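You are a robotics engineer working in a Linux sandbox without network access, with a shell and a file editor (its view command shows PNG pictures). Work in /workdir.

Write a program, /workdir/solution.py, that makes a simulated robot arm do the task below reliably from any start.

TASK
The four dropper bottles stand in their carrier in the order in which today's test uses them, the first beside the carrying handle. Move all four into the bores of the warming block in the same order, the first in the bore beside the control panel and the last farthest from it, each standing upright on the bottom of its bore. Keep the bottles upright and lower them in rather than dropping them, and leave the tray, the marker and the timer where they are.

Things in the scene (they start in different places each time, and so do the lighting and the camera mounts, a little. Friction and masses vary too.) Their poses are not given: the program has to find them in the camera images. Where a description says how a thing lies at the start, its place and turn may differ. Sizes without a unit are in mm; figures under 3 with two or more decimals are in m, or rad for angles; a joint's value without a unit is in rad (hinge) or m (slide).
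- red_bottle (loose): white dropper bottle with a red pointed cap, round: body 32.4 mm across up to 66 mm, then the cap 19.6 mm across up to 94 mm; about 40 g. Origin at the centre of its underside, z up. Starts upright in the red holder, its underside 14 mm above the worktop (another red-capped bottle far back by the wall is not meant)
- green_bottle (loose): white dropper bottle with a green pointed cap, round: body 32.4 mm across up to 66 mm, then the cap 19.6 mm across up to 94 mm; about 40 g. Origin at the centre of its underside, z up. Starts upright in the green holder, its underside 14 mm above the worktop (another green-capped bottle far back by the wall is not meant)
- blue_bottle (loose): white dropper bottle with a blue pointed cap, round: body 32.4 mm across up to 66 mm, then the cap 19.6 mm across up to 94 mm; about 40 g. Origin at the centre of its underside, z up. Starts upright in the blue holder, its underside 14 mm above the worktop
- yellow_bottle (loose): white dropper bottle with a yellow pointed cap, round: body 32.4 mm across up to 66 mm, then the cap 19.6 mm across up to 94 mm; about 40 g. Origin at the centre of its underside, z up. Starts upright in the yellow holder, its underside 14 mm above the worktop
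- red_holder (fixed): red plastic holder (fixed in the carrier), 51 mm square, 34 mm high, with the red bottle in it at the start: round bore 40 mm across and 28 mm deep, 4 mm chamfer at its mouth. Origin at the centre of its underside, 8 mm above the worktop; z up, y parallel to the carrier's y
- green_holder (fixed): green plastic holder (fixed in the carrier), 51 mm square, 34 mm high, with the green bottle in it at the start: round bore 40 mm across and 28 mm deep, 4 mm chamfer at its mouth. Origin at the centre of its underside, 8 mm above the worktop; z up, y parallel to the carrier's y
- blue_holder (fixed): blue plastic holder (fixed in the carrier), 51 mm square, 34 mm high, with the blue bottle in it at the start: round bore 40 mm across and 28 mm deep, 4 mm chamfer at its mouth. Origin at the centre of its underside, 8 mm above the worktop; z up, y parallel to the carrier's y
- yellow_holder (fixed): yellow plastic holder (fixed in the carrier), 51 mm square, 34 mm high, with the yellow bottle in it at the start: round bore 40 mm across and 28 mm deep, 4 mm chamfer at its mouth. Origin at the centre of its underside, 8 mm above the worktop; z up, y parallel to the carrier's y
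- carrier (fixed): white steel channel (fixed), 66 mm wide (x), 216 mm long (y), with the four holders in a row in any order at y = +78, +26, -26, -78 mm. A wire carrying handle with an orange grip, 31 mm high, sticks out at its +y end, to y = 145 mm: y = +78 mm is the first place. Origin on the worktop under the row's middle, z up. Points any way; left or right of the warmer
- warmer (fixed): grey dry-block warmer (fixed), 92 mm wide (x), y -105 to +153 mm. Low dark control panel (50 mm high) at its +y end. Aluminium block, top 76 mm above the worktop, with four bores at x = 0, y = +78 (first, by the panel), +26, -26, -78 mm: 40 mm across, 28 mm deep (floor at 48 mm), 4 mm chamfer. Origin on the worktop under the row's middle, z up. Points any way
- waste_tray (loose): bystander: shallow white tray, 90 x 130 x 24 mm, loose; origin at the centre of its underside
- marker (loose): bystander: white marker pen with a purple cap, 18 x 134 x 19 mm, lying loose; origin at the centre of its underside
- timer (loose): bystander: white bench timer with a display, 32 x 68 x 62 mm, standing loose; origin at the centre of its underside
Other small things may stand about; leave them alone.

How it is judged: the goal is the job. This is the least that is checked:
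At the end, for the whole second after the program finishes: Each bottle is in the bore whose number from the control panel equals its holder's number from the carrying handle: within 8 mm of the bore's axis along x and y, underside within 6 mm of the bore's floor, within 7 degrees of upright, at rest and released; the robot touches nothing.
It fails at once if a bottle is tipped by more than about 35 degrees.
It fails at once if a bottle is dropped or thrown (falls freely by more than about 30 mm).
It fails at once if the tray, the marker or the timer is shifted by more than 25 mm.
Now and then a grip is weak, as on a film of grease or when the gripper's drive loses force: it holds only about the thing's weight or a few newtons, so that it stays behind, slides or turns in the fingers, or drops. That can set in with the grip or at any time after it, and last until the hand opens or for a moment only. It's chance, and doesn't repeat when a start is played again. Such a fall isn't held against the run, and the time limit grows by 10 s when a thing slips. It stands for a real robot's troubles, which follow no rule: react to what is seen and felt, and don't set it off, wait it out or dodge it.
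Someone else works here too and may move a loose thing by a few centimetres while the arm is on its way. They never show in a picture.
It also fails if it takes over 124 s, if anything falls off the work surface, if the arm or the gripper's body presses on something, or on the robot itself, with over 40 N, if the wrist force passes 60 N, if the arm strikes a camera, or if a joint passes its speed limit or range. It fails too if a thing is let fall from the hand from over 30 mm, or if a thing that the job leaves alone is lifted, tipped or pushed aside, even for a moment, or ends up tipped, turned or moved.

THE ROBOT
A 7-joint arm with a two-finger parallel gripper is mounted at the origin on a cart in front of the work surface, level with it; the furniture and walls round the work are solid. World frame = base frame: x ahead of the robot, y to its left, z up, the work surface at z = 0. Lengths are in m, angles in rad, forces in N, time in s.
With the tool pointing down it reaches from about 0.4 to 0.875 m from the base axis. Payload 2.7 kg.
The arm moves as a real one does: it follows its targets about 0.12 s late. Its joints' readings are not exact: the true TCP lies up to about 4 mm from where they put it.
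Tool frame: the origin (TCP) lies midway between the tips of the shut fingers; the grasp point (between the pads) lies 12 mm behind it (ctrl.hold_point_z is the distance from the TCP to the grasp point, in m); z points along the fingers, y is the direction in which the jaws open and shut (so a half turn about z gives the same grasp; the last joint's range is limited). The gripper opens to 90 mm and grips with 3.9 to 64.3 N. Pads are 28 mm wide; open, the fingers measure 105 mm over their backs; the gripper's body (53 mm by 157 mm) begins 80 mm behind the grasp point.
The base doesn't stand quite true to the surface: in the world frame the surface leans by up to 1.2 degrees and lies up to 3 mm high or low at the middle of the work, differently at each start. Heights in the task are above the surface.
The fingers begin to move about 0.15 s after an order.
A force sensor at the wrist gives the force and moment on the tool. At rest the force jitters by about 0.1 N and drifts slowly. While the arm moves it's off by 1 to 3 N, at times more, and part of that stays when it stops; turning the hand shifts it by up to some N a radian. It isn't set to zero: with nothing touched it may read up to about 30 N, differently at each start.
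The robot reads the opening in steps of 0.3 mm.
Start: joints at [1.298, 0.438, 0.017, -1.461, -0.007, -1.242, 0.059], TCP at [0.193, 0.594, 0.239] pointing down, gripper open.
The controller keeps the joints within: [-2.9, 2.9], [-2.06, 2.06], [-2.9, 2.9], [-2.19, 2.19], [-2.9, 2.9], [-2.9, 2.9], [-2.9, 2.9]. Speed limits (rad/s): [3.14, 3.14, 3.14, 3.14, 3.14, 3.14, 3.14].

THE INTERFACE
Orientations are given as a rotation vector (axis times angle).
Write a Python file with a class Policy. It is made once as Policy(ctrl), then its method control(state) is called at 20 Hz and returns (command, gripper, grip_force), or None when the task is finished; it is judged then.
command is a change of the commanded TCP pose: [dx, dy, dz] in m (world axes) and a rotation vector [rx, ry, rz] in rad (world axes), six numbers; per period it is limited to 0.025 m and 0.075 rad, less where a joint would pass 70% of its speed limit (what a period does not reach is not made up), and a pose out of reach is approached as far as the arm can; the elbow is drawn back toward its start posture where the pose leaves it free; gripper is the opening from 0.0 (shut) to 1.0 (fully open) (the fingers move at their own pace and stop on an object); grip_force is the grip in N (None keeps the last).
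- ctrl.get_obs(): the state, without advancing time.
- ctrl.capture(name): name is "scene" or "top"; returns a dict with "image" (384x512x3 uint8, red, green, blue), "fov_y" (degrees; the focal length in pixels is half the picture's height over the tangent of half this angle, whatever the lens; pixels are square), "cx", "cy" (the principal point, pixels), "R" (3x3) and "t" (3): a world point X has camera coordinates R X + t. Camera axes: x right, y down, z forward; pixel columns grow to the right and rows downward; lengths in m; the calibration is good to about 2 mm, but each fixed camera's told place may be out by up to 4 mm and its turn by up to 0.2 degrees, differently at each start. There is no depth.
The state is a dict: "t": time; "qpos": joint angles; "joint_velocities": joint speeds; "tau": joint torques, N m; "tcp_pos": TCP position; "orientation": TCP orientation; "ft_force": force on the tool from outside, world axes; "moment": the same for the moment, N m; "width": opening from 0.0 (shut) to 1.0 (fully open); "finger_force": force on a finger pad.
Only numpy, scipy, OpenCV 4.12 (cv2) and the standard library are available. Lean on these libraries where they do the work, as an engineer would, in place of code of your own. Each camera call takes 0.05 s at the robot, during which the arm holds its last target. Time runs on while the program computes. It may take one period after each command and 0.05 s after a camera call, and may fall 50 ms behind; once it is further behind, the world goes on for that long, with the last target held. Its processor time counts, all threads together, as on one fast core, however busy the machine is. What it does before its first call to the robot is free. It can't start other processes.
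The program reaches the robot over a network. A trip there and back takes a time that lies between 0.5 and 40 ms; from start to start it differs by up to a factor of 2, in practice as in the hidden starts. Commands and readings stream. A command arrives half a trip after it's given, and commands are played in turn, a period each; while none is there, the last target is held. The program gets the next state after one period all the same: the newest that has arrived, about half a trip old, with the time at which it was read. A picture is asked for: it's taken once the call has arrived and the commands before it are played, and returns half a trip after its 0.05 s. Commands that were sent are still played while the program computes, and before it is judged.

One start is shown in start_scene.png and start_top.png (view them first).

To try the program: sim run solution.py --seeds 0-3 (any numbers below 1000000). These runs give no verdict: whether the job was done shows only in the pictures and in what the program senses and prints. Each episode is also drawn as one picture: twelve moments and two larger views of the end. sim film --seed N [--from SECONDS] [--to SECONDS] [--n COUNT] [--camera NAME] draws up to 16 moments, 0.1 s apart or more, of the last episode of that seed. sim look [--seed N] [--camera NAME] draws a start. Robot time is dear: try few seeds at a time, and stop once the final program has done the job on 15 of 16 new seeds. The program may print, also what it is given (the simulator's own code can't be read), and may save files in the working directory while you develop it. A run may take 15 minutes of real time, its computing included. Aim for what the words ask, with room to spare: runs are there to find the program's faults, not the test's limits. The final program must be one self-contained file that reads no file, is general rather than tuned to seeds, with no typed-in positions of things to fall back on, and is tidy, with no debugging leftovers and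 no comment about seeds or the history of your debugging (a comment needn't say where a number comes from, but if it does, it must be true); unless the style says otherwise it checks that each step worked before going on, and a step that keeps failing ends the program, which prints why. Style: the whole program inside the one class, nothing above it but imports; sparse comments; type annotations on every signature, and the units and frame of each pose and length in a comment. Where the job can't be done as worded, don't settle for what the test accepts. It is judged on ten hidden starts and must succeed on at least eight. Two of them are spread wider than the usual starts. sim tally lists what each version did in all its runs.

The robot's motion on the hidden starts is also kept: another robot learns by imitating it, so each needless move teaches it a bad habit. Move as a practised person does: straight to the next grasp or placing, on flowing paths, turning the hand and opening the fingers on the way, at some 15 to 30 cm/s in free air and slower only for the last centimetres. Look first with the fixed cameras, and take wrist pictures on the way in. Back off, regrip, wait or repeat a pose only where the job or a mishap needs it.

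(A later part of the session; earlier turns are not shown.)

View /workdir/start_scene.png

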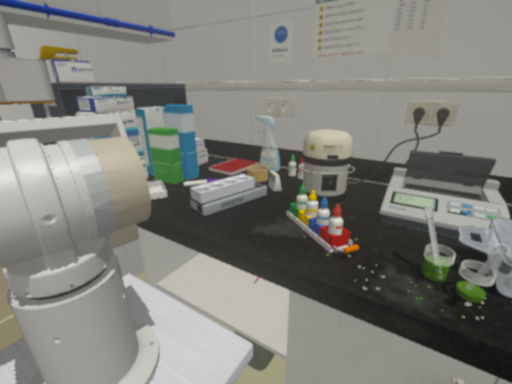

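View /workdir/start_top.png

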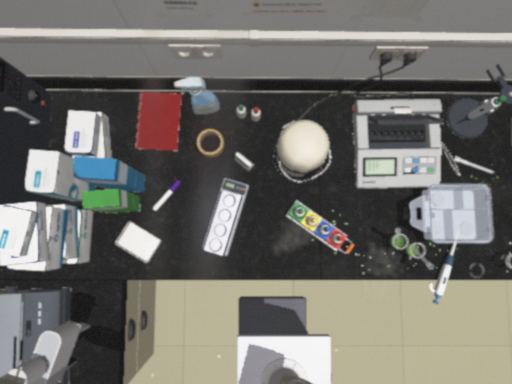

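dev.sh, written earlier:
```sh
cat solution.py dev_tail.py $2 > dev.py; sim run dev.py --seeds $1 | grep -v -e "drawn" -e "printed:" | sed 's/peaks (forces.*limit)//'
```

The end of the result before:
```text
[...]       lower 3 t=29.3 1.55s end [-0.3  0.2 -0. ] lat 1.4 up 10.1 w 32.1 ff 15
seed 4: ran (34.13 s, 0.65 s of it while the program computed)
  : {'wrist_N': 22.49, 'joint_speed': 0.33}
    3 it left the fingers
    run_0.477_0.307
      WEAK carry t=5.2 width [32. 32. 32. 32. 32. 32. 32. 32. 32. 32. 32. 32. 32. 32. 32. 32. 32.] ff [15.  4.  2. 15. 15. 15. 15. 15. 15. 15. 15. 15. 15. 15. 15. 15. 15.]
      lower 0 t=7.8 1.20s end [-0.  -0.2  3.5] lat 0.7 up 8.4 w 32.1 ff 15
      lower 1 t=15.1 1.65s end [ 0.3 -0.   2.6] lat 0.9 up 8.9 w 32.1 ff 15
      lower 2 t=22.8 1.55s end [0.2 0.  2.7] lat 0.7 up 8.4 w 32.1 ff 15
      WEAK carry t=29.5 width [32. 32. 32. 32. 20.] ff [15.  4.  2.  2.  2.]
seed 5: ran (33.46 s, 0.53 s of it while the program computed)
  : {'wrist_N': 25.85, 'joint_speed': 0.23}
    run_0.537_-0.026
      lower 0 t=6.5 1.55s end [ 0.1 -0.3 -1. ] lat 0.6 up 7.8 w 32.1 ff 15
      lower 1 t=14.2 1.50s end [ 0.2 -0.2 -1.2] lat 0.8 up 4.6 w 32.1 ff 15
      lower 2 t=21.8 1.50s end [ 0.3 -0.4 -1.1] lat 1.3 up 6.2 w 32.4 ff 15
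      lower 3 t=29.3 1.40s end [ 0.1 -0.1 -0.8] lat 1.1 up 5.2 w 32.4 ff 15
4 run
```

```bash
cd /workdir; cat > tl.py <<'E'
import pickle,numpy as np,sys
np.set_printoptions(precision=1,suppress=True,linewidth=220)
d=pickle.load(open(f'data/{sys.argv[1]}.pkl','rb'));a,b=map(float,sys.argv[2:4]);st=int(sys.argv[4]) if len(sys.argv)>4 else 1
L=[s for s in d['log'] if a<=s['t']<=b];w0=L[0]['w']
for s in L[::st]: print('%.2f'%s['t'],s['tag'][-14:],s['pos']*1e3,(s['tcp_pos']-s['pos'])*1e3,s['trim'][:2]*1e3,s['w']-w0,'%.1f %.1f'%(s['width']*90,s['finger_force']))
E
python3 tl.py run_0.477_0.307 28.5 31; python3 tl.py run_0.477_0.307 5 6.2;  python3 tl.py run_0.588_0.148 7.8 11; sim film --seed 4 --from 29.3 --to 31.5 --n 12
```

```bash
cd /workdir; sh dev.sh 6-11
```

```text
28.52 transfer/reach [425.4  -2.6  78.2] [ 3.6  0.  35.5] [-0.5  0.1] [0. 0. 0.] 58.0 0.0
28.57 transfer/reach [425.4  -2.6  71.2] [ 3.6 -0.4 34.4] [-0.9  0.3] [0.  0.1 0.6] 58.0 0.0
28.62 transfer/reach [425.4  -2.6  65.2] [ 3.7 -0.4 32.4] [-1.4  0.3] [0.  0.2 0.9] 58.0 0.0
28.68 transfer/reach [425.4  -2.6  60.4] [ 3.6 -0.2 29.2] [-1.9  0.3] [0.1 0.2 1. ] 58.0 0.0
28.73 transfer/reach [425.4  -2.6  57. ] [ 3.1 -0.1 25.3] [-2.3  0.4] [0.  0.2 1.5] 58.0 0.0
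28.77 transfer/reach [425.4  -2.6  54.9] [ 2.6  0.  20.8] [-2.6  0.4] [ 0.   0.2 -0.5] 58.0 0.0
28.82 transfer/reach [425.4  -2.6  53.8] [ 2.   0.1 16. ] [-2.9  0.3] [ 0.1  0.1 -0.3] 58.0 0.0
28.88 transfer/reach [425.4  -2.6  53.4] [ 1.   0.4 11.4] [-3.   0.3] [0.  0.2 0.5] 58.0 0.0
28.93 transfer/reach [425.4  -2.6  53.3] [-0.1  0.6  7.6] [-3.   0.2] [0.  0.2 0.4] 58.0 0.0
28.98 transfer/grip [425.4  -2.6  53.3] [-1.1  0.8  5. ] [-3.   0.2] [ 0.   0.2 -0.3] 58.0 0.0
29.02 transfer/grip [425.4  -2.6  53.3] [-1.6  0.7  3.4] [-2.8  0.1] [0.1 0.2 0.4] 58.0 0.0
29.07 transfer/grip [425.4  -2.6  53.3] [-1.9  0.6  2.6] [-2.5  0. ] [0.1 0.3 0.5] 58.0 0.0
29.12 transfer/grip [425.4  -2.6  53.3] [-2.   0.5  2.2] [-2.3 -0. ] [0.1 0.3 0.2] 58.0 0.0
29.18 transfer/grip [425.4  -2.6  53.3] [-1.9  0.5  2. ] [-2.  -0.1] [0.1 0.2 0.7] 56.5 0.0
29.23 transfer/grip [425.4  -2.6  53.3] [-2.   0.3  1.7] [-1.8 -0.2] [0.1 0.2 0.2] 52.2 0.0
29.27 transfer/grip [425.4  -2.6  53.3] [-2.1  0.2  1.5] [-1.5 -0.2] [0.1 0.2 0.1] 46.7 0.0
29.32 transfer/grip [425.4  -2.6  53.3] [-2.2  0.1  1.2] [-1.2 -0.2] [0.1 0.2 0.2] 40.9 0.0
29.38 transfer/grip [425.4  -2.6  53.3] [-2.2  0.1  1. ] [-0.9 -0.2] [0.4 0.6 1.1] 35.1 0.3
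29.43 transfer/grip [425.4  -2.6  53.3] [-2.3 -0.   0.8] [-0.6 -0.2] [-0.4  1.1  7.7] 32.1 15.0
29.48 transfer/carry [425.4  -2.6  53.4] [-2.3 -0.   0.7] [-0.3 -0.2] [-0.6  1.8 10. ] 32.1 15.0
29.52 transfer/carry [425.4  -2.6  54.1] [-2.3 -0.  -0. ] [-0.3 -0.2] [-0.8  1.9 11.3] 32.1 15.0
29.57 transfer/carry [425.4  -2.6  55.8] [-2.2 -0.  -1.7] [-0.2 -0.1] [-0.9  2.2 12.6] 32.1 15.0
29.62 transfer/carry [425.4  -2.6  59. ] [-2.4 -0.2 -5.1] [-0.2 -0.1] [0.3 0.4 1.2] 32.4 3.6
29.68 transfer/carry [425.4  -2.6  63.9] [ -2.4  -0.2 -10.1] [-0.2 -0.1] [0.2 0.2 0.1] 32.4 2.0
29.73 transfer/carry [425.4  -2.6  70.6] [ -2.5  -0.  -16.7] [-0.2 -0.1] [ 0.1 -0.1 -0.2] 32.4 1.9
29.77 transfer/carry [425.4  -2.6  78.8] [ -3.1   0.9 -24.1] [-0.2 -0.1] [ 0.   0.1 -0.1] 32.4 1.9
29.82 transfer/carry [425.4  -2.6  88. ] [ -3.4   1.9 -30.3] [-0.1 -0.1] [ 0.1  0.2 -0.8] 32.4 1.9
29.88 transfer/carry [425.4  -2.5  97.8] [ -3.1   1.8 -34.3] [-0.1 -0.1] [0.1 0.1 0.7] 32.4 1.9
29.93 transfer/carry [425.4  -1.7 107.7] [ -2.4   0.8 -36.4] [-0.1 -0.1] [0.1 0.1 0.1] 32.4 1.8
29.98 transfer/carry [425.3   0.1 117.6] [ -1.7  -1.2 -37.4] [-0.1 -0.1] [0.2 0.2 1.1] 32.4 1.8
30.02 transfer/carry [425.1   3.7 127.5] [ -1.2  -4.7 -37.8] [-0.1 -0.1] [0.2 0.1 1.1] 24.1 0.0
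30.07 transfer/carry [424.8   9.5 137.4] [ -0.6  -9.8 -37.8] [-0.1 -0.1] [0.2 0.2 0.2] 19.5 1.8
30.12 transfer/carry [424.4  17.6 147.3] [ -0.1 -16.4 -37.7] [-0.1 -0. ] [ 0.1 -0.1 -0.2] 19.2 1.8
30.18 pause [424.4  17.6 147.3] [ -0.1 -13.7 -27.7] [-0.1 -0. ] [ 0.2 -0.1  0.7] 9.8 0.0
30.23 pause [424.4  17.6 147.3] [ -0.2  -9.1 -17.7] [-0.1 -0. ] [ 0.1 -0.1  0.2] 3.4 0.0
30.27 pause [424.4  17.6 147.3] [ 0.2 -3.4 -8.9] [-0.1 -0. ] [0.1 0.5 2.2] 1.2 0.0
30.32 pause [424.4  17.6 147.3] [ 1.   0.5 -3.6] [-0.1 -0. ] [0.2 0.6 0.7] 0.6 0.0
30.38 pause [424.4  17.6 147.3] [ 0.9  1.5 -1.5] [-0.1 -0. ] [0.2 0.5 0.7] 0.6 0.0
30.43 pause [424.4  17.6 147.3] [ 0.3  0.8 -0.8] [-0.1 -0. ] [ 0.1  0.  -0.5] 0.6 0.0
30.48 pause [424.4  17.6 147.3] [ 0.1  0.3 -0.4] [-0.1 -0. ] [ 0.1  0.2 -0.3] 0.6 0.0
30.52 pause [424.4  17.6 147.3] [ 0.1 -0.2 -0. ] [-0.1 -0. ] [0.1 0.2 0.4] 0.6 0.0
30.57 pause [424.4  17.6 147.3] [ 0.2 -0.8  0.4] [-0.1 -0. ] [0.1 0.1 0.8] 0.6 0.0
30.62 pause [424.4  17.6 147.3] [ 0.4 -1.   0.7] [-0.1 -0. ] [0.1 0.1 0.4] 0.6 0.0
30.68 pause [424.4  17.6 147.3] [ 0.6 -0.6  0.9] [-0.1 -0. ] [0.1 0.2 0.4] 0.6 0.0
30.73 pause [424.4  17.6 147.3] [ 0.8 -0.1  1.1] [-0.1 -0. ] [0.1 0.2 0.5] 0.6 0.0
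30.77 pause [424.4  17.6 147.3] [1.1 0.2 1.3] [-0.1 -0. ] [0.1 0.2 0.6] 0.6 0.0
30.82 pause [424.4  17.6 147.3] [1.3 0.4 1.5] [-0.1 -0. ] [0.1 0.2 0.6] 0.6 0.0
30.88 pause [424.4  17.6 147.3] [1.5 0.5 1.7] [-0.1 -0. ] [0.1 0.2 0.2] 0.6 0.0
30.93 pause [424.4  17.6 147.3] [1.7 0.6 1.9] [-0.1 -0. ] [0.1 0.2 0.5] 0.6 0.0
30.98 pause [424.4  17.6 147.3] [1.9 0.6 2. ] [-0.1 -0. ] [ 0.1  0.2 -0.1] 0.6 0.0
5.03 transfer/grip [ 501.1 -139.    53.8] [0.  2.1 0.8] [-0.4  0.1] [0. 0. 0.] 46.7 0.0
5.08 transfer/grip [ 501.1 -139.    53.8] [-0.2  1.6  0.5] [-0.4 -0.1] [-0.  -0.   0.1] 40.9 0.0
5.12 transfer/grip [ 501.1 -139.    53.8] [-0.3  1.2  0.2] [-0.3 -0.2] [ 0.1  0.1 -0.1] 35.1 0.1
5.17 transfer/grip [ 501.1 -139.    53.8] [-0.3  0.8 -0. ] [-0.3 -0.3] [-0.2  1.5  6.8] 32.1 15.0
5.22 transfer/carry [ 501.1 -139.    54. ] [-0.2  0.8 -0.2] [-0.2 -0.4] [-2.5  3.  17.2] 32.1 15.0
5.28 transfer/carry [ 501.1 -139.    54.6] [-0.1  0.7 -0.9] [-0.2 -0.3] [-4.5  4.1 25.1] 32.1 15.0
5.33 transfer/carry [ 501.1 -139.    56.2] [-0.   0.5 -2.4] [-0.2 -0.3] [-5.3  3.9 21.5] 32.1 15.0
5.38 transfer/carry [ 501.1 -139.    59.2] [-0.1  0.3 -5.9] [-0.2 -0.3] [0.1 0.2 1.2] 32.4 3.6
5.42 transfer/carry [ 501.1 -139.    63.8] [ -0.5   0.2 -10.9] [-0.2 -0.2] [0.2 0.1 0.3] 32.4 2.1
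5.47 transfer/carry [ 501.1 -139.    70.1] [ -0.3  -0.1 -16.8] [-0.1 -0.2] [-0.1 -0.  -1. ] 32.4 1.9
5.53 transfer/carry [ 501.1 -139.    77.8] [ -0.5  -0.2 -22.5] [-0.1 -0.2] [ 0.2 -0.1 -1.6] 32.4 1.9
5.58 transfer/carry [ 501.1 -139.    86.5] [ -1.7   0.4 -27.8] [-0.1 -0.2] [ 3.2  1.3 -1.7] 32.1 15.0
5.62 transfer/carry [ 501.1 -139.    95.6] [ -2.4   1.4 -31.8] [-0.1 -0.2] [ 4.9  1.9 -3.3] 32.1 15.0
5.67 transfer/carry [ 501.1 -139.   104.9] [ -2.4   1.4 -33.7] [-0.1 -0.1] [ 4.2  1.5 -1. ] 32.1 15.0
5.72 transfer/carry [ 501.1 -139.   114.2] [ -2.3   1.2 -34.4] [-0.1 -0.1] [2.4 1.1 0.2] 32.1 15.0
5.78 transfer/carry [ 501.1 -138.9  123.5] [ -3.3   0.7 -34.7] [-0.1 -0.1] [-0.1 -0.   1.3] 32.1 15.0
5.83 transfer/carry [ 501.2 -138.2  132.8] [ -3.6  -0.2 -34.9] [-0.1 -0.1] [-0.  -0.   0.1] 32.1 15.0
5.88 transfer/carry [ 501.4 -136.3  142.1] [ -3.9  -2.3 -34.8] [-0.1 -0.1] [-0.  -0.  -0.7] 32.1 15.0
5.92 transfer/carry [ 501.8 -132.7  151.3] [ -4.2  -6.2 -34.6] [-0.1 -0.1] [-0.  -0.1 -0.9] 32.1 15.0
5.97 transfer/carry [ 502.4 -127.   159.9] [ -5.  -12.2 -33.9] [-0.  -0.1] [ 0.1 -0.1 -0.6] 32.1 15.0
6.03 transfer/carry [ 503.3 -119.   167.6] [ -6.  -20.2 -32.2] [-0.  -0.1] [-0.  -0.3 -0.1] 32.1 15.0
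6.08 transfer/carry [ 504.4 -108.9  173.9] [ -7.  -28.3 -29.3] [-0.  -0.1] [-0.  -0.4  0.1] 32.1 15.0
6.12 transfer/carry [505.8 -97.1 178.6] [ -7.7 -36.1 -25.2] [-0.  -0.1] [-0.1 -0.4 -1. ] 32.1 15.0
6.17 transfer/carry [507.2 -84.2 181.5] [ -8.2 -42.7 -20. ] [-0.  -0.1] [-0.  -0.3 -1.2] 32.1 15.0
7.81 transfer/carry [594.2  20.6 174.6] [-13.9 -47.7   5.6] [ 0. -0.] [0. 0. 0.] 32.4 14.9
7.86 transfer/carry [598.4  33.3 173.5] [-14.5 -46.9   7.1] [ 0. -0.] [-0.2 -0.  -0.8] 32.4 14.9
7.91 transfer/carry [602.5  44.7 171.5] [-14.7 -45.    9.2] [ 0. -0.] [-0.1 -0.  -0.2] 32.4 14.9
7.96 transfer/carry [606.2  54.5 168.3] [-14.3 -41.6  12.2] [ 0. -0.] [-0.1 -0.1 -0.4] 32.4 14.9
8.01 transfer/carry [609.2  62.3 163.8] [-13.  -36.5  16. ] [ 0. -0.] [-0.1 -0.   1. ] 32.4 14.9
8.06 transfer/carry [611.4  67.8 158.1] [-10.9 -30.4  20.4] [ 0. -0.] [-0.1  0.   1.1] 32.4 14.9
8.11 transfer/carry [612.8  71.2 151.5] [ -8.5 -23.9  24.7] [ 0. -0.] [0.  0.1 2. ] 32.4 14.9
8.16 transfer/carry [613.5  73.  144.2] [ -6.9 -18.1  28.5] [ 0. -0.] [0.1 0.2 0.1] 32.4 14.9
8.21 transfer/carry [613.8  73.7 137. ] [ -5.3 -13.7  31. ] [ 0. -0.] [-0.1 -0.1 -0.9] 32.4 14.9
8.26 transfer/carry [613.9  73.9 130.4] [ -3.2 -10.4  32. ] [ 0. -0.] [-0.3 -0.3 -2.3] 32.4 14.9
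8.31 r/insert/lower [613.9  73.9 125.9] [-0.2 -7.5 31. ] [ 0. -0.] [-0.1 -0.2 -1.7] 32.4 14.9
8.36 r/insert/lower [613.9  73.9 122.1] [ 2.5 -4.7 28.5] [ 0. -0.] [ 0.2 -0.3 -0.6] 32.4 14.9
8.41 r/insert/lower [613.9  73.9 118.9] [ 3.  -2.  24.2] [-0.4  0.1] [ 0.1 -0.3 -1.3] 32.4 14.9
8.46 r/insert/lower [613.9  73.9 116.5] [ 2.1  0.  19.3] [-0.7  0.1] [-0.1 -0.2 -1.9] 32.4 14.9
8.51 r/insert/lower [613.9  73.9 114.5] [ 1.1  1.2 15. ] [-0.8 -0. ] [-0.2 -0.3 -2. ] 32.4 14.9
8.56 r/insert/lower [613.9  73.9 112.5] [ 0.3  1.9 12.1] [-0.9 -0.3] [-0.1 -0.3 -2.4] 32.4 14.9
8.61 r/insert/lower [613.9  73.9 110.5] [-0.3  2.3 10.3] [-0.8 -0.6] [-0.2 -0.3 -2.4] 32.4 14.9
8.66 r/insert/lower [613.9  73.9 108.5] [-0.7  2.6  9.3] [-0.8 -0.9] [-0.2 -0.3 -1.8] 32.4 14.9
8.71 r/insert/lower [613.9  73.9 106.5] [-0.8  2.4  8.9] [-0.7 -1.2] [-0.1 -0.3 -2.3] 32.4 14.9
8.76 r/insert/lower [613.9  73.9 104.5] [-0.6  1.6  8.7] [-0.6 -1.4] [-0.1 -0.3 -1.8] 32.4 14.9
8.81 r/insert/lower [613.9  73.9 102.5] [-0.5  0.9  8.6] [-0.5 -1.6] [-0.1 -0.3 -0.7] 32.4 14.9
8.86 r/insert/lower [613.9  73.9 100.5] [-0.4  0.3  8.5] [-0.5 -1.6] [-0.1 -0.4 -0.9] 32.4 14.9
8.91 r/insert/lower [613.9  73.9  98.5] [-0.3 -0.3  8.3] [-0.4 -1.5] [-0.1 -0.3 -1.1] 32.4 14.9
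8.96 r/insert/lower [613.9  73.9  96.5] [-0.3 -0.7  8.2] [-0.4 -1.5] [-0.1 -0.4 -1.6] 32.4 14.9
9.01 r/insert/lower [613.9  73.9 101.7] [-0.4 -1.3  1.5] [-0.3 -1.3] [-2.9 -0.7 13.1] 32.4 15.0
9.06 r/insert/lower [613.5  73.7 100.7] [ 0.2 -1.4  1.1] [-0.3 -1.3] [-2.  -1.2 -1.3] 32.4 14.9
9.11 r/insert/lower [613.5  73.7  99.7] [-0.3 -1.3  0.1] [-0.3 -1.3] [-0.3 -0.5 -2.6] 32.4 14.9
9.16 r/insert/lower [613.5  73.7  98.7] [-0.4 -1.   0.7] [-0.3 -1.3] [-0.9 -0.7 -1.5] 32.4 14.9
9.21 r/insert/lower [613.4  73.6  97.7] [-0.3 -0.9  1.5] [-0.3 -1.3] [-1.1 -0.7 -1. ] 32.4 14.9
9.26 r/insert/lower [613.4  73.6  96.7] [-0.5 -0.8  1.9] [-0.3 -1.3] [-0.2 -0.3 -1.3] 32.4 14.9
9.31 r/insert/lower [613.4  73.6  95.7] [-0.4 -0.8  2.2] [-0.3 -1.3] [-0.2 -0.3 -1. ] 32.4 14.9
9.36 r/insert/lower [613.4  73.6  94.7] [-0.4 -0.8  2.4] [-0.3 -1.3] [-0.1 -0.3 -0.6] 32.4 14.9
9.41 r/insert/lower [613.4  73.6  93.7] [-0.5 -0.8  2.7] [-0.3 -1.3] [-0.1 -0.3 -0.9] 32.4 14.9
9.46 r/insert/lower [613.4  73.6  92.7] [-0.4 -0.8  2.9] [-0.3 -1.3] [-0.1 -0.4 -0.5] 32.4 14.9
9.51 r/insert/lower [613.4  73.6  91.7] [-0.4 -0.8  3.2] [-0.3 -1.3] [-0.2 -0.4 -1.1] 32.4 14.9
9.56 r/insert/lower [613.4  73.6  90.7] [-0.4 -0.9  3.5] [-0.3 -1.3] [-0.2 -0.4 -0.8] 32.4 14.9
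9.61 r/insert/lower [613.4  73.6  89.7] [-0.4 -0.9  3.8] [-0.3 -1.3] [-0.4 -0.5 -1. ] 32.4 14.9
9.66 r/insert/lower [613.4  73.6  88.7] [-0.3 -0.9  4.1] [-0.3 -1.3] [-0.5 -0.5 -0.6] 32.4 14.9
9.71 r/insert/lower [613.4  73.6  87.7] [-0.3 -0.9  4.4] [-0.3 -1.3] [-0.7 -0.6 -0.9] 32.4 14.9
9.76 r/insert/lower [613.4  73.6  86.7] [-0.3 -1.   4.7] [-0.3 -1.3] [-0.9 -0.6 -1. ] 32.4 14.9
9.81 r/insert/lower [613.3  73.6  86. ] [-0.2 -1.   4.8] [-0.3 -1.3] [-1.1 -0.7 -1.4] 32.4 14.9
9.86 r/insert/lower [613.2  73.6  85.4] [-0.1 -0.9  4.7] [-0.3 -1.3] [-1.3 -0.7 -1.2] 32.4 14.9
9.91 r/insert/lower [613.   73.5  84.8] [ 0.1 -0.9  4.7] [-0.3 -1.3] [-1.4 -0.8 -1.2] 32.4 14.9
9.96 r/insert/lower [612.8  73.4  84.2] [ 0.3 -0.8  4.6] [-0.3 -1.3] [-1.5 -0.9 -1.1] 32.4 14.9
10.01 r/insert/lower [612.7  73.3  83.6] [ 0.5 -0.7  4.7] [-0.3 -1.3] [-1.5 -0.8 -0.5] 32.4 14.9
10.06 r/insert/lower [612.6  73.3  83. ] [ 0.6 -0.7  4.7] [-0.3 -1.3] [-1.4 -0.8 -0.3] 32.4 14.9
10.11 r/insert/lower [612.5  73.2  82.4] [ 0.7 -0.7  4.6] [-0.3 -1.3] [-1.1 -0.7 -1.3] 32.4 14.9
10.16 r/insert/lower [612.5  73.2  81.8] [ 0.6 -0.7  4.5] [-0.3 -1.3] [-0.8 -0.6 -1. ] 32.4 14.9
10.21 r/insert/lower [612.5  73.2  81.2] [ 0.6 -0.7  4.2] [-0.3 -1.3] [-0.6 -0.5 -1.1] 32.4 14.9
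10.26 r/insert/lower [612.5  73.2  80.6] [ 0.5 -0.7  3.9] [-0.3 -1.3] [-0.2 -0.4 -1. ] 32.4 14.9
10.31 r/insert/lower [612.5  73.2  80. ] [ 0.5 -0.6  3.6] [-0.3 -1.3] [-0.1 -0.3 -1.5] 32.4 14.9
10.36 r/insert/lower [612.5  73.2  79.4] [ 0.4 -0.6  3.4] [-0.3 -1.3] [-0.1 -0.3 -1.1] 32.4 14.9
10.41 r/insert/lower [612.5  73.2  78.8] [ 0.3 -0.7  3.3] [-0.3 -1.3] [-0.1 -0.3 -0.9] 32.4 14.9
10.46 r/insert/lower [612.5  73.2  78.2] [ 0.2 -0.7  3.2] [-0.3 -1.3] [-0.1 -0.3 -1. ] 32.4 14.9
10.51 r/insert/lower [612.5  73.2  77.6] [ 0.1 -0.8  3.1] [-0.3 -1.3] [-0.1 -0.3 -1.2] 32.4 14.9
10.56 ansfer/release [612.5  73.2  78.8] [ 0.1 -0.9  1.5] [-0.3 -1.3] [-1.1 -0.4  4.9] 32.4 14.9
10.61 ansfer/release [612.5  73.2  78.8] [ 0.2 -1.1  1.4] [-0.3 -1.3] [-2.6 -0.   8.8] 32.4 14.9
10.66 ansfer/release [612.5  73.2  78.8] [ 0.3 -1.1  1.3] [-0.3 -1.3] [-2.9  0.1 10.6] 32.1 14.9
10.71 ansfer/release [612.5  73.2  78.8] [ 0.5 -1.1  1.3] [-0.3 -1.3] [-3.2  0.1 11.5] 32.1 14.9
10.76 ansfer/release [612.5  73.2  78.8] [ 0.7 -1.1  0.8] [-0.3 -1.3] [-0.1 -0.4 -2.1] 33.6 0.0
10.81 ansfer/release [612.5  73.2  78.8] [ 0.3 -0.9  0.2] [-0.3 -1.3] [-0.1 -0.3 -0.9] 37.9 0.0
10.86 transfer/reach [612.5  73.2  78.9] [-0.3 -0.9 -0.4] [-0.3 -1.2] [-0.1 -0.3 -0.1] 43.4 0.0
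10.91 transfer/reach [612.5  73.2  79.6] [-0.5 -0.9 -1.3] [-0.3 -1. ] [-0.1 -0.3 -0.6] 49.2 0.0
10.96 transfer/reach [612.5  73.2  81.2] [-0.6 -0.9 -3.2] [-0.2 -0.9] [-0.1 -0.3 -0.9] 54.7 0.0
picture: /workdir/pics/part_0_4.png
```

```text
seed 6: ran (34.51 s, 0.53 s of it while the program computed)
  : {'wrist_N': 21.27, 'joint_speed': 0.3}
    run_0.542_0.196
      lower 0 t=7.3 1.65s end [ 0.2 -0.  -1.7] lat 0.3 up 4.3 w 32.4 ff 15
      lower 1 t=15.0 1.45s end [ 0.   0.5 -1.1] lat 0.3 up 3.9 w 32.4 ff 15
      lower 2 t=22.6 1.50s end [ 0.3  0.2 -0.8] lat 1.1 up 10.4 w 32.4 ff 15
      lower 3 t=30.3 1.50s end [ 0.4  0.2 -0.6] lat 1.0 up 10.1 w 32.4 ff 15
seed 7: ran (29.81 s, 0.32 s of it while the program computed)
  : {'wrist_N': 15.51, 'joint_speed': 0.33}
    2 it left the fingers
    run_0.524_-0.158
      lower 0 t=6.5 1.70s end [-0.1  0.  -2.4] lat 1.9 up 8.4 w 32.4 ff 15
      lower 1 t=14.2 1.25s end [-0.7 -1.4  0.5] lat 1.7 up 8.9 w 32.1 ff 15
      WEAK carry t=19.1 width [32. 32. 32. 32. 20.] ff [15.  8.  1.  1.  1.]
      lower 3 t=25.8 1.35s end [ 0.  -0.   2.4] lat 1.4 up 7.9 w 32.1 ff 15
seed 8: ran (35.17 s, 0.51 s of it while the program computed)
  : {'wrist_N': 23.9, 'joint_speed': 0.25}
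    run_0.470_0.165
      lower 0 t=8.1 1.65s end [ 0.1  0.  -1.8] lat 1.2 up 8.0 w 32.1 ff 15
      lower 1 t=16.1 1.35s end [-0.1 -0.  -0.1] lat 1.5 up 12.3 w 32.1 ff 15
      lower 2 t=23.6 1.35s end [0.1 0.1 1.7] lat 1.9 up 14.1 w 32.1 ff 15
      lower 3 t=31.0 1.45s end [0.2 0.1 2.3] lat 1.8 up 15.2 w 32.1 ff 15
seed 9: ran (34.12 s, 0.54 s of it while the program computed)
  : {'wrist_N': 25.77, 'joint_speed': 0.36}
    run_0.540_-0.135
      lower 0 t=6.4 1.55s end [0.3 0.1 2.1] lat 4.4 up 13.5 w 32.1 ff 15
      lower 1 t=14.6 1.45s end [-1.2 -0.9  2.7] lat 1.0 up 8.2 w 32.1 ff 15
      lower 2 t=22.4 1.45s end [-0.8  0.5  3.2] lat 1.0 up 6.8 w 32.1 ff 15
      lower 3 t=29.9 1.50s end [-1.2  0.9  3. ] lat 1.0 up 5.6 w 32.1 ff 15
seed 10: ran (34.52 s, 0.42 s of it while the program computed)
  : {'wrist_N': 28.92, 'joint_speed': 0.5}
    run_0.621_0.178
      lower 0 t=7.7 1.45s end [ 0.4 -0.1  0.7] lat 0.7 up 4.7 w 32.1 ff 15
      lower 1 t=14.6 1.70s end [ 0.   0.  -0.9] lat 0.7 up 5.1 w 32.1 ff 15
      lower 2 t=22.1 1.75s end [ 0.1 -0.  -0.4] lat 1.0 up 6.4 w 32.1 ff 15
      lower 3 t=29.9 1.90s end [ 0.3  0.  -0.8] lat 1.1 up 7.4 w 32.1 ff 15
seed 11: ran (32.52 s, 0.35 s of it while the program computed)
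  : {'wrist_N': 20.04, 'joint_speed': 0.19}
    3 it left the fingers
    run_0.550_0.182
      lower 0 t=7.7 1.75s end [ 0.1 -0.3 -2.9] lat 0.8 up 4.5 w 32.1 ff 15
      lower 1 t=15.3 1.60s end [-0.   0.   0.3] lat 1.5 up 9.6 w 32.1 ff 15
      lower 2 t=22.5 1.90s end [ 0.2  0.1 -0.2] lat 1.3 up 10.7 w 32.1 ff 15
      WEAK carry t=27.8 width [32. 32. 32. 33. 20.] ff [15. 11.  3.  3.  3.]
6 run
```

```bash
cd /workdir; cat > endp.py <<'E'
import pickle,numpy as np,cv2,sys
rows=[]
for fn in sys.argv[1:]:
    d=pickle.load(open(f'data/{fn}.pkl','rb'));v=d['pics'][-1][2]
    rows.append(np.hstack([cv2.resize(v['scene']['image'][140:270,130:400],None,fx=3,fy=3,interpolation=cv2.INTER_CUBIC),cv2.resize(v['top']['image'][150:280,140:410],None,fx=3,fy=3,interpolation=cv2.INTER_CUBIC)]))
cv2.imwrite('a.png',np.vstack(rows)[...,::-1])
E
python3 endp.py run_0.477_0.307 run_0.524_-0.158 run_0.550_0.182 run_0.470_0.165; python3 tl.py run_0.524_-0.158 18.9 19.9;python3 tl.py run_0.550_0.182 27.6 28.7; sim tally
```

View /workdir/a.png

```text
18.90 transfer/grip [517.1 171.2  50.8] [-2.2  1.5  1.3] [-1.3  0.6] [0. 0. 0.] 47.9 0.0
18.95 transfer/grip [517.1 171.2  50.8] [-2.4  1.6  1. ] [-1.   0.4] [ 0.  -0.   0.3] 42.1 0.0
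19.00 transfer/grip [517.1 171.2  50.8] [-2.5  1.6  0.7] [-0.6  0.2] [-0.  -0.2 -0.5] 36.0 0.1
19.05 transfer/grip [517.1 171.2  50.8] [-2.5  1.6  0.5] [-0.3  0. ] [-0.  -0.3  2.8] 32.1 15.0
19.10 transfer/carry [517.1 171.2  50.9] [-2.5  1.6  0.4] [ 0.  -0.2] [-0.2 -0.4  5.7] 32.1 15.0
19.15 transfer/carry [517.1 171.2  51.5] [-2.5  1.6 -0.3] [ 0.  -0.2] [-0.3 -0.5  7.3] 32.1 15.0
19.20 transfer/carry [517.1 171.2  53.1] [-2.5  1.6 -1.9] [ 0.  -0.1] [-0.3 -0.5  8.6] 32.1 15.0
19.25 transfer/carry [517.1 171.2  56.1] [-2.6  1.8 -5. ] [ 0.  -0.1] [0.2 0.2 0.4] 32.4 8.4
19.30 transfer/carry [517.1 171.2  60.7] [-2.7  1.9 -9.8] [ 0.  -0.1] [-0.  -0.1 -0.5] 32.4 1.6
19.35 transfer/carry [517.1 171.2  67. ] [ -2.5   2.  -15.9] [ 0.  -0.1] [ 0.2 -0.  -0.6] 32.4 1.0
19.40 transfer/carry [517.1 171.2  74.6] [ -2.8   2.  -22.8] [ 0.  -0.1] [ 0.   0.1 -0.9] 32.4 1.0
19.45 transfer/carry [517.1 171.2  83.2] [ -3.3   1.9 -29.4] [ 0.  -0.1] [ 0.   0.1 -1.6] 32.4 0.9
19.50 transfer/carry [517.1 171.1  92.4] [ -3.4   2.1 -34.1] [ 0.  -0.1] [-0.   0.1 -2.5] 32.4 0.9
19.55 transfer/carry [517.2 170.4 101.6] [ -3.2   3.1 -36.4] [ 0.  -0.1] [-0.  -0.1 -1.3] 32.4 0.9
19.60 transfer/carry [517.4 168.5 110.8] [ -2.8   5.4 -37.2] [ 0.  -0.1] [-0.  -0.  -0.6] 32.4 0.9
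19.65 transfer/carry [517.7 164.8 120.1] [ -2.6   9.4 -37.2] [ 0.  -0.1] [ 0.   0.1 -0.3] 28.1 0.0
19.70 transfer/carry [518.3 159.1 129.2] [ -2.9  15.3 -36.9] [ 0.  -0.1] [ 0.1 -0.2 -0.6] 19.5 0.7
19.75 transfer/carry [519.1 151.  137.8] [ -3.6  23.  -36.2] [ 0. -0.] [-0.   0.2  0.8] 19.5 0.9
19.80 transfer/carry [520.1 140.7 145.5] [ -4.5  31.8 -34.5] [ 0. -0.] [-0.   0.3  0. ] 15.3 0.0
19.85 pause [520.1 140.7 145.5] [ -4.2  28.4 -25.2] [ 0. -0.] [0.  0.3 0.1] 5.5 0.0
19.90 pause [520.1 140.7 145.5] [ -3.5  22.6 -16.3] [ 0. -0.] [-0.   0.4  0.9] 1.8 0.0
27.64 transfer/grip [559.8 -76.4  48.9] [-0.2  3.5  1.1] [-0.5  0.8] [0. 0. 0.] 48.9 0.0
27.69 transfer/grip [559.8 -76.4  48.9] [-0.2  2.9  1. ] [-0.5  0.4] [-0.  -0.  -0.2] 43.1 0.0
27.74 transfer/grip [559.8 -76.4  48.9] [-0.3  2.3  0.9] [-0.4  0.1] [-0.  -0.  -0.1] 36.9 0.0
27.79 transfer/grip [559.8 -76.4  48.9] [-0.3  1.7  0.8] [-0.4 -0.1] [-0.3  0.6  2.1] 32.1 15.0
27.84 transfer/carry [559.8 -76.4  49. ] [-0.2  1.3  0.6] [-0.3 -0.3] [-0.6  1.3  6.3] 32.1 15.0
27.89 transfer/carry [559.8 -76.4  49.7] [-0.   1.1 -0.1] [-0.3 -0.2] [-1.5  1.9 11. ] 32.1 15.0
27.94 transfer/carry [559.8 -76.4  51.4] [ 0.1  1.  -1.8] [-0.3 -0.2] [-2.3  2.4 14.8] 32.1 15.0
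27.99 transfer/carry [559.8 -76.4  54.5] [ 0.1  0.8 -5.2] [-0.2 -0.2] [-0.2  0.3  1.5] 32.4 11.2
28.04 transfer/carry [559.8 -76.4  59.4] [ -0.1   0.4 -10.2] [-0.2 -0.2] [0.2 0.1 1. ] 32.4 3.9
28.09 transfer/carry [559.8 -76.4  66. ] [ -0.1   0.1 -16.9] [-0.2 -0.2] [ 0.2 -0.   0.5] 32.4 3.4
28.14 transfer/carry [559.8 -76.4  74.1] [ -0.5  -0.  -24.5] [-0.2 -0.1] [ 0.4 -0.1 -0. ] 32.4 3.3
28.19 transfer/carry [559.8 -76.4  83.2] [ -2.2   0.1 -31.5] [-0.2 -0.1] [ 1.4  0.2 -1.2] 32.4 3.3
28.24 transfer/carry [559.8 -76.2  92.8] [ -3.7   0.3 -36.7] [-0.1 -0.1] [ 1.8  0.3 -1.6] 33.0 3.3
28.29 transfer/carry [559.6 -75.5 102.6] [ -4.2  -0.3 -39.5] [-0.1 -0.1] [ 1.1  0.2 -1.1] 33.0 3.3
28.34 transfer/carry [559.2 -73.7 112.3] [ -3.6  -2.3 -40.4] [-0.1 -0.1] [ 0.3 -0.  -1.1] 32.1 3.3
28.39 transfer/carry [558.5 -70.1 122.1] [ -2.5  -5.9 -40.6] [-0.1 -0.1] [-0.  -0.1 -1.3] 24.1 0.0
28.44 transfer/carry [557.3 -64.5 131.8] [ -0.8 -11.7 -40.5] [-0.1 -0.1] [ 0.6  0.1 -2.3] 19.5 3.3
28.49 transfer/carry [555.6 -56.6 141.6] [  0.7 -19.7 -40.3] [-0.1 -0.1] [ 0.1 -0.1 -0.7] 19.2 3.3
28.54 pause [555.6 -56.6 141.6] [  0.1 -18.9 -30.5] [-0.1 -0.1] [ 0.  -0.3  0. ] 10.1 0.0
28.59 pause [555.6 -56.6 141.6] [ -0.8 -15.9 -20.8] [-0.1 -0.1] [ 0.1 -0.4  0.5] 3.4 0.0
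28.64 pause [555.6 -56.6 141.6] [ -1.6 -10.8 -11.3] [-0.1 -0.1] [-0.1  0.1  0.1] 1.2 0.0
28.69 pause [555.6 -56.6 141.6] [-1.5 -6.1 -4.5] [-0.1 -0.1] [-0.1  0.3  1.2] 0.6 0.0
version 1, grab.py: 14 runs, on seeds 0-13; peak wrist force 0 N, highest fall 0 mm, largest shift of a thing to be left alone 1 mm
version 2, exp.py: 2 runs, on seeds 0-1; peak wrist force 34 N, highest fall 0 mm, largest shift of a thing to be left alone 0 mm
version 3, dev.py: 10 runs, on seeds 2-11; peak wrist force 29 N, highest fall 0 mm, largest shift of a thing to be left alone 0 mm
The program as it stands hasn't run.
```

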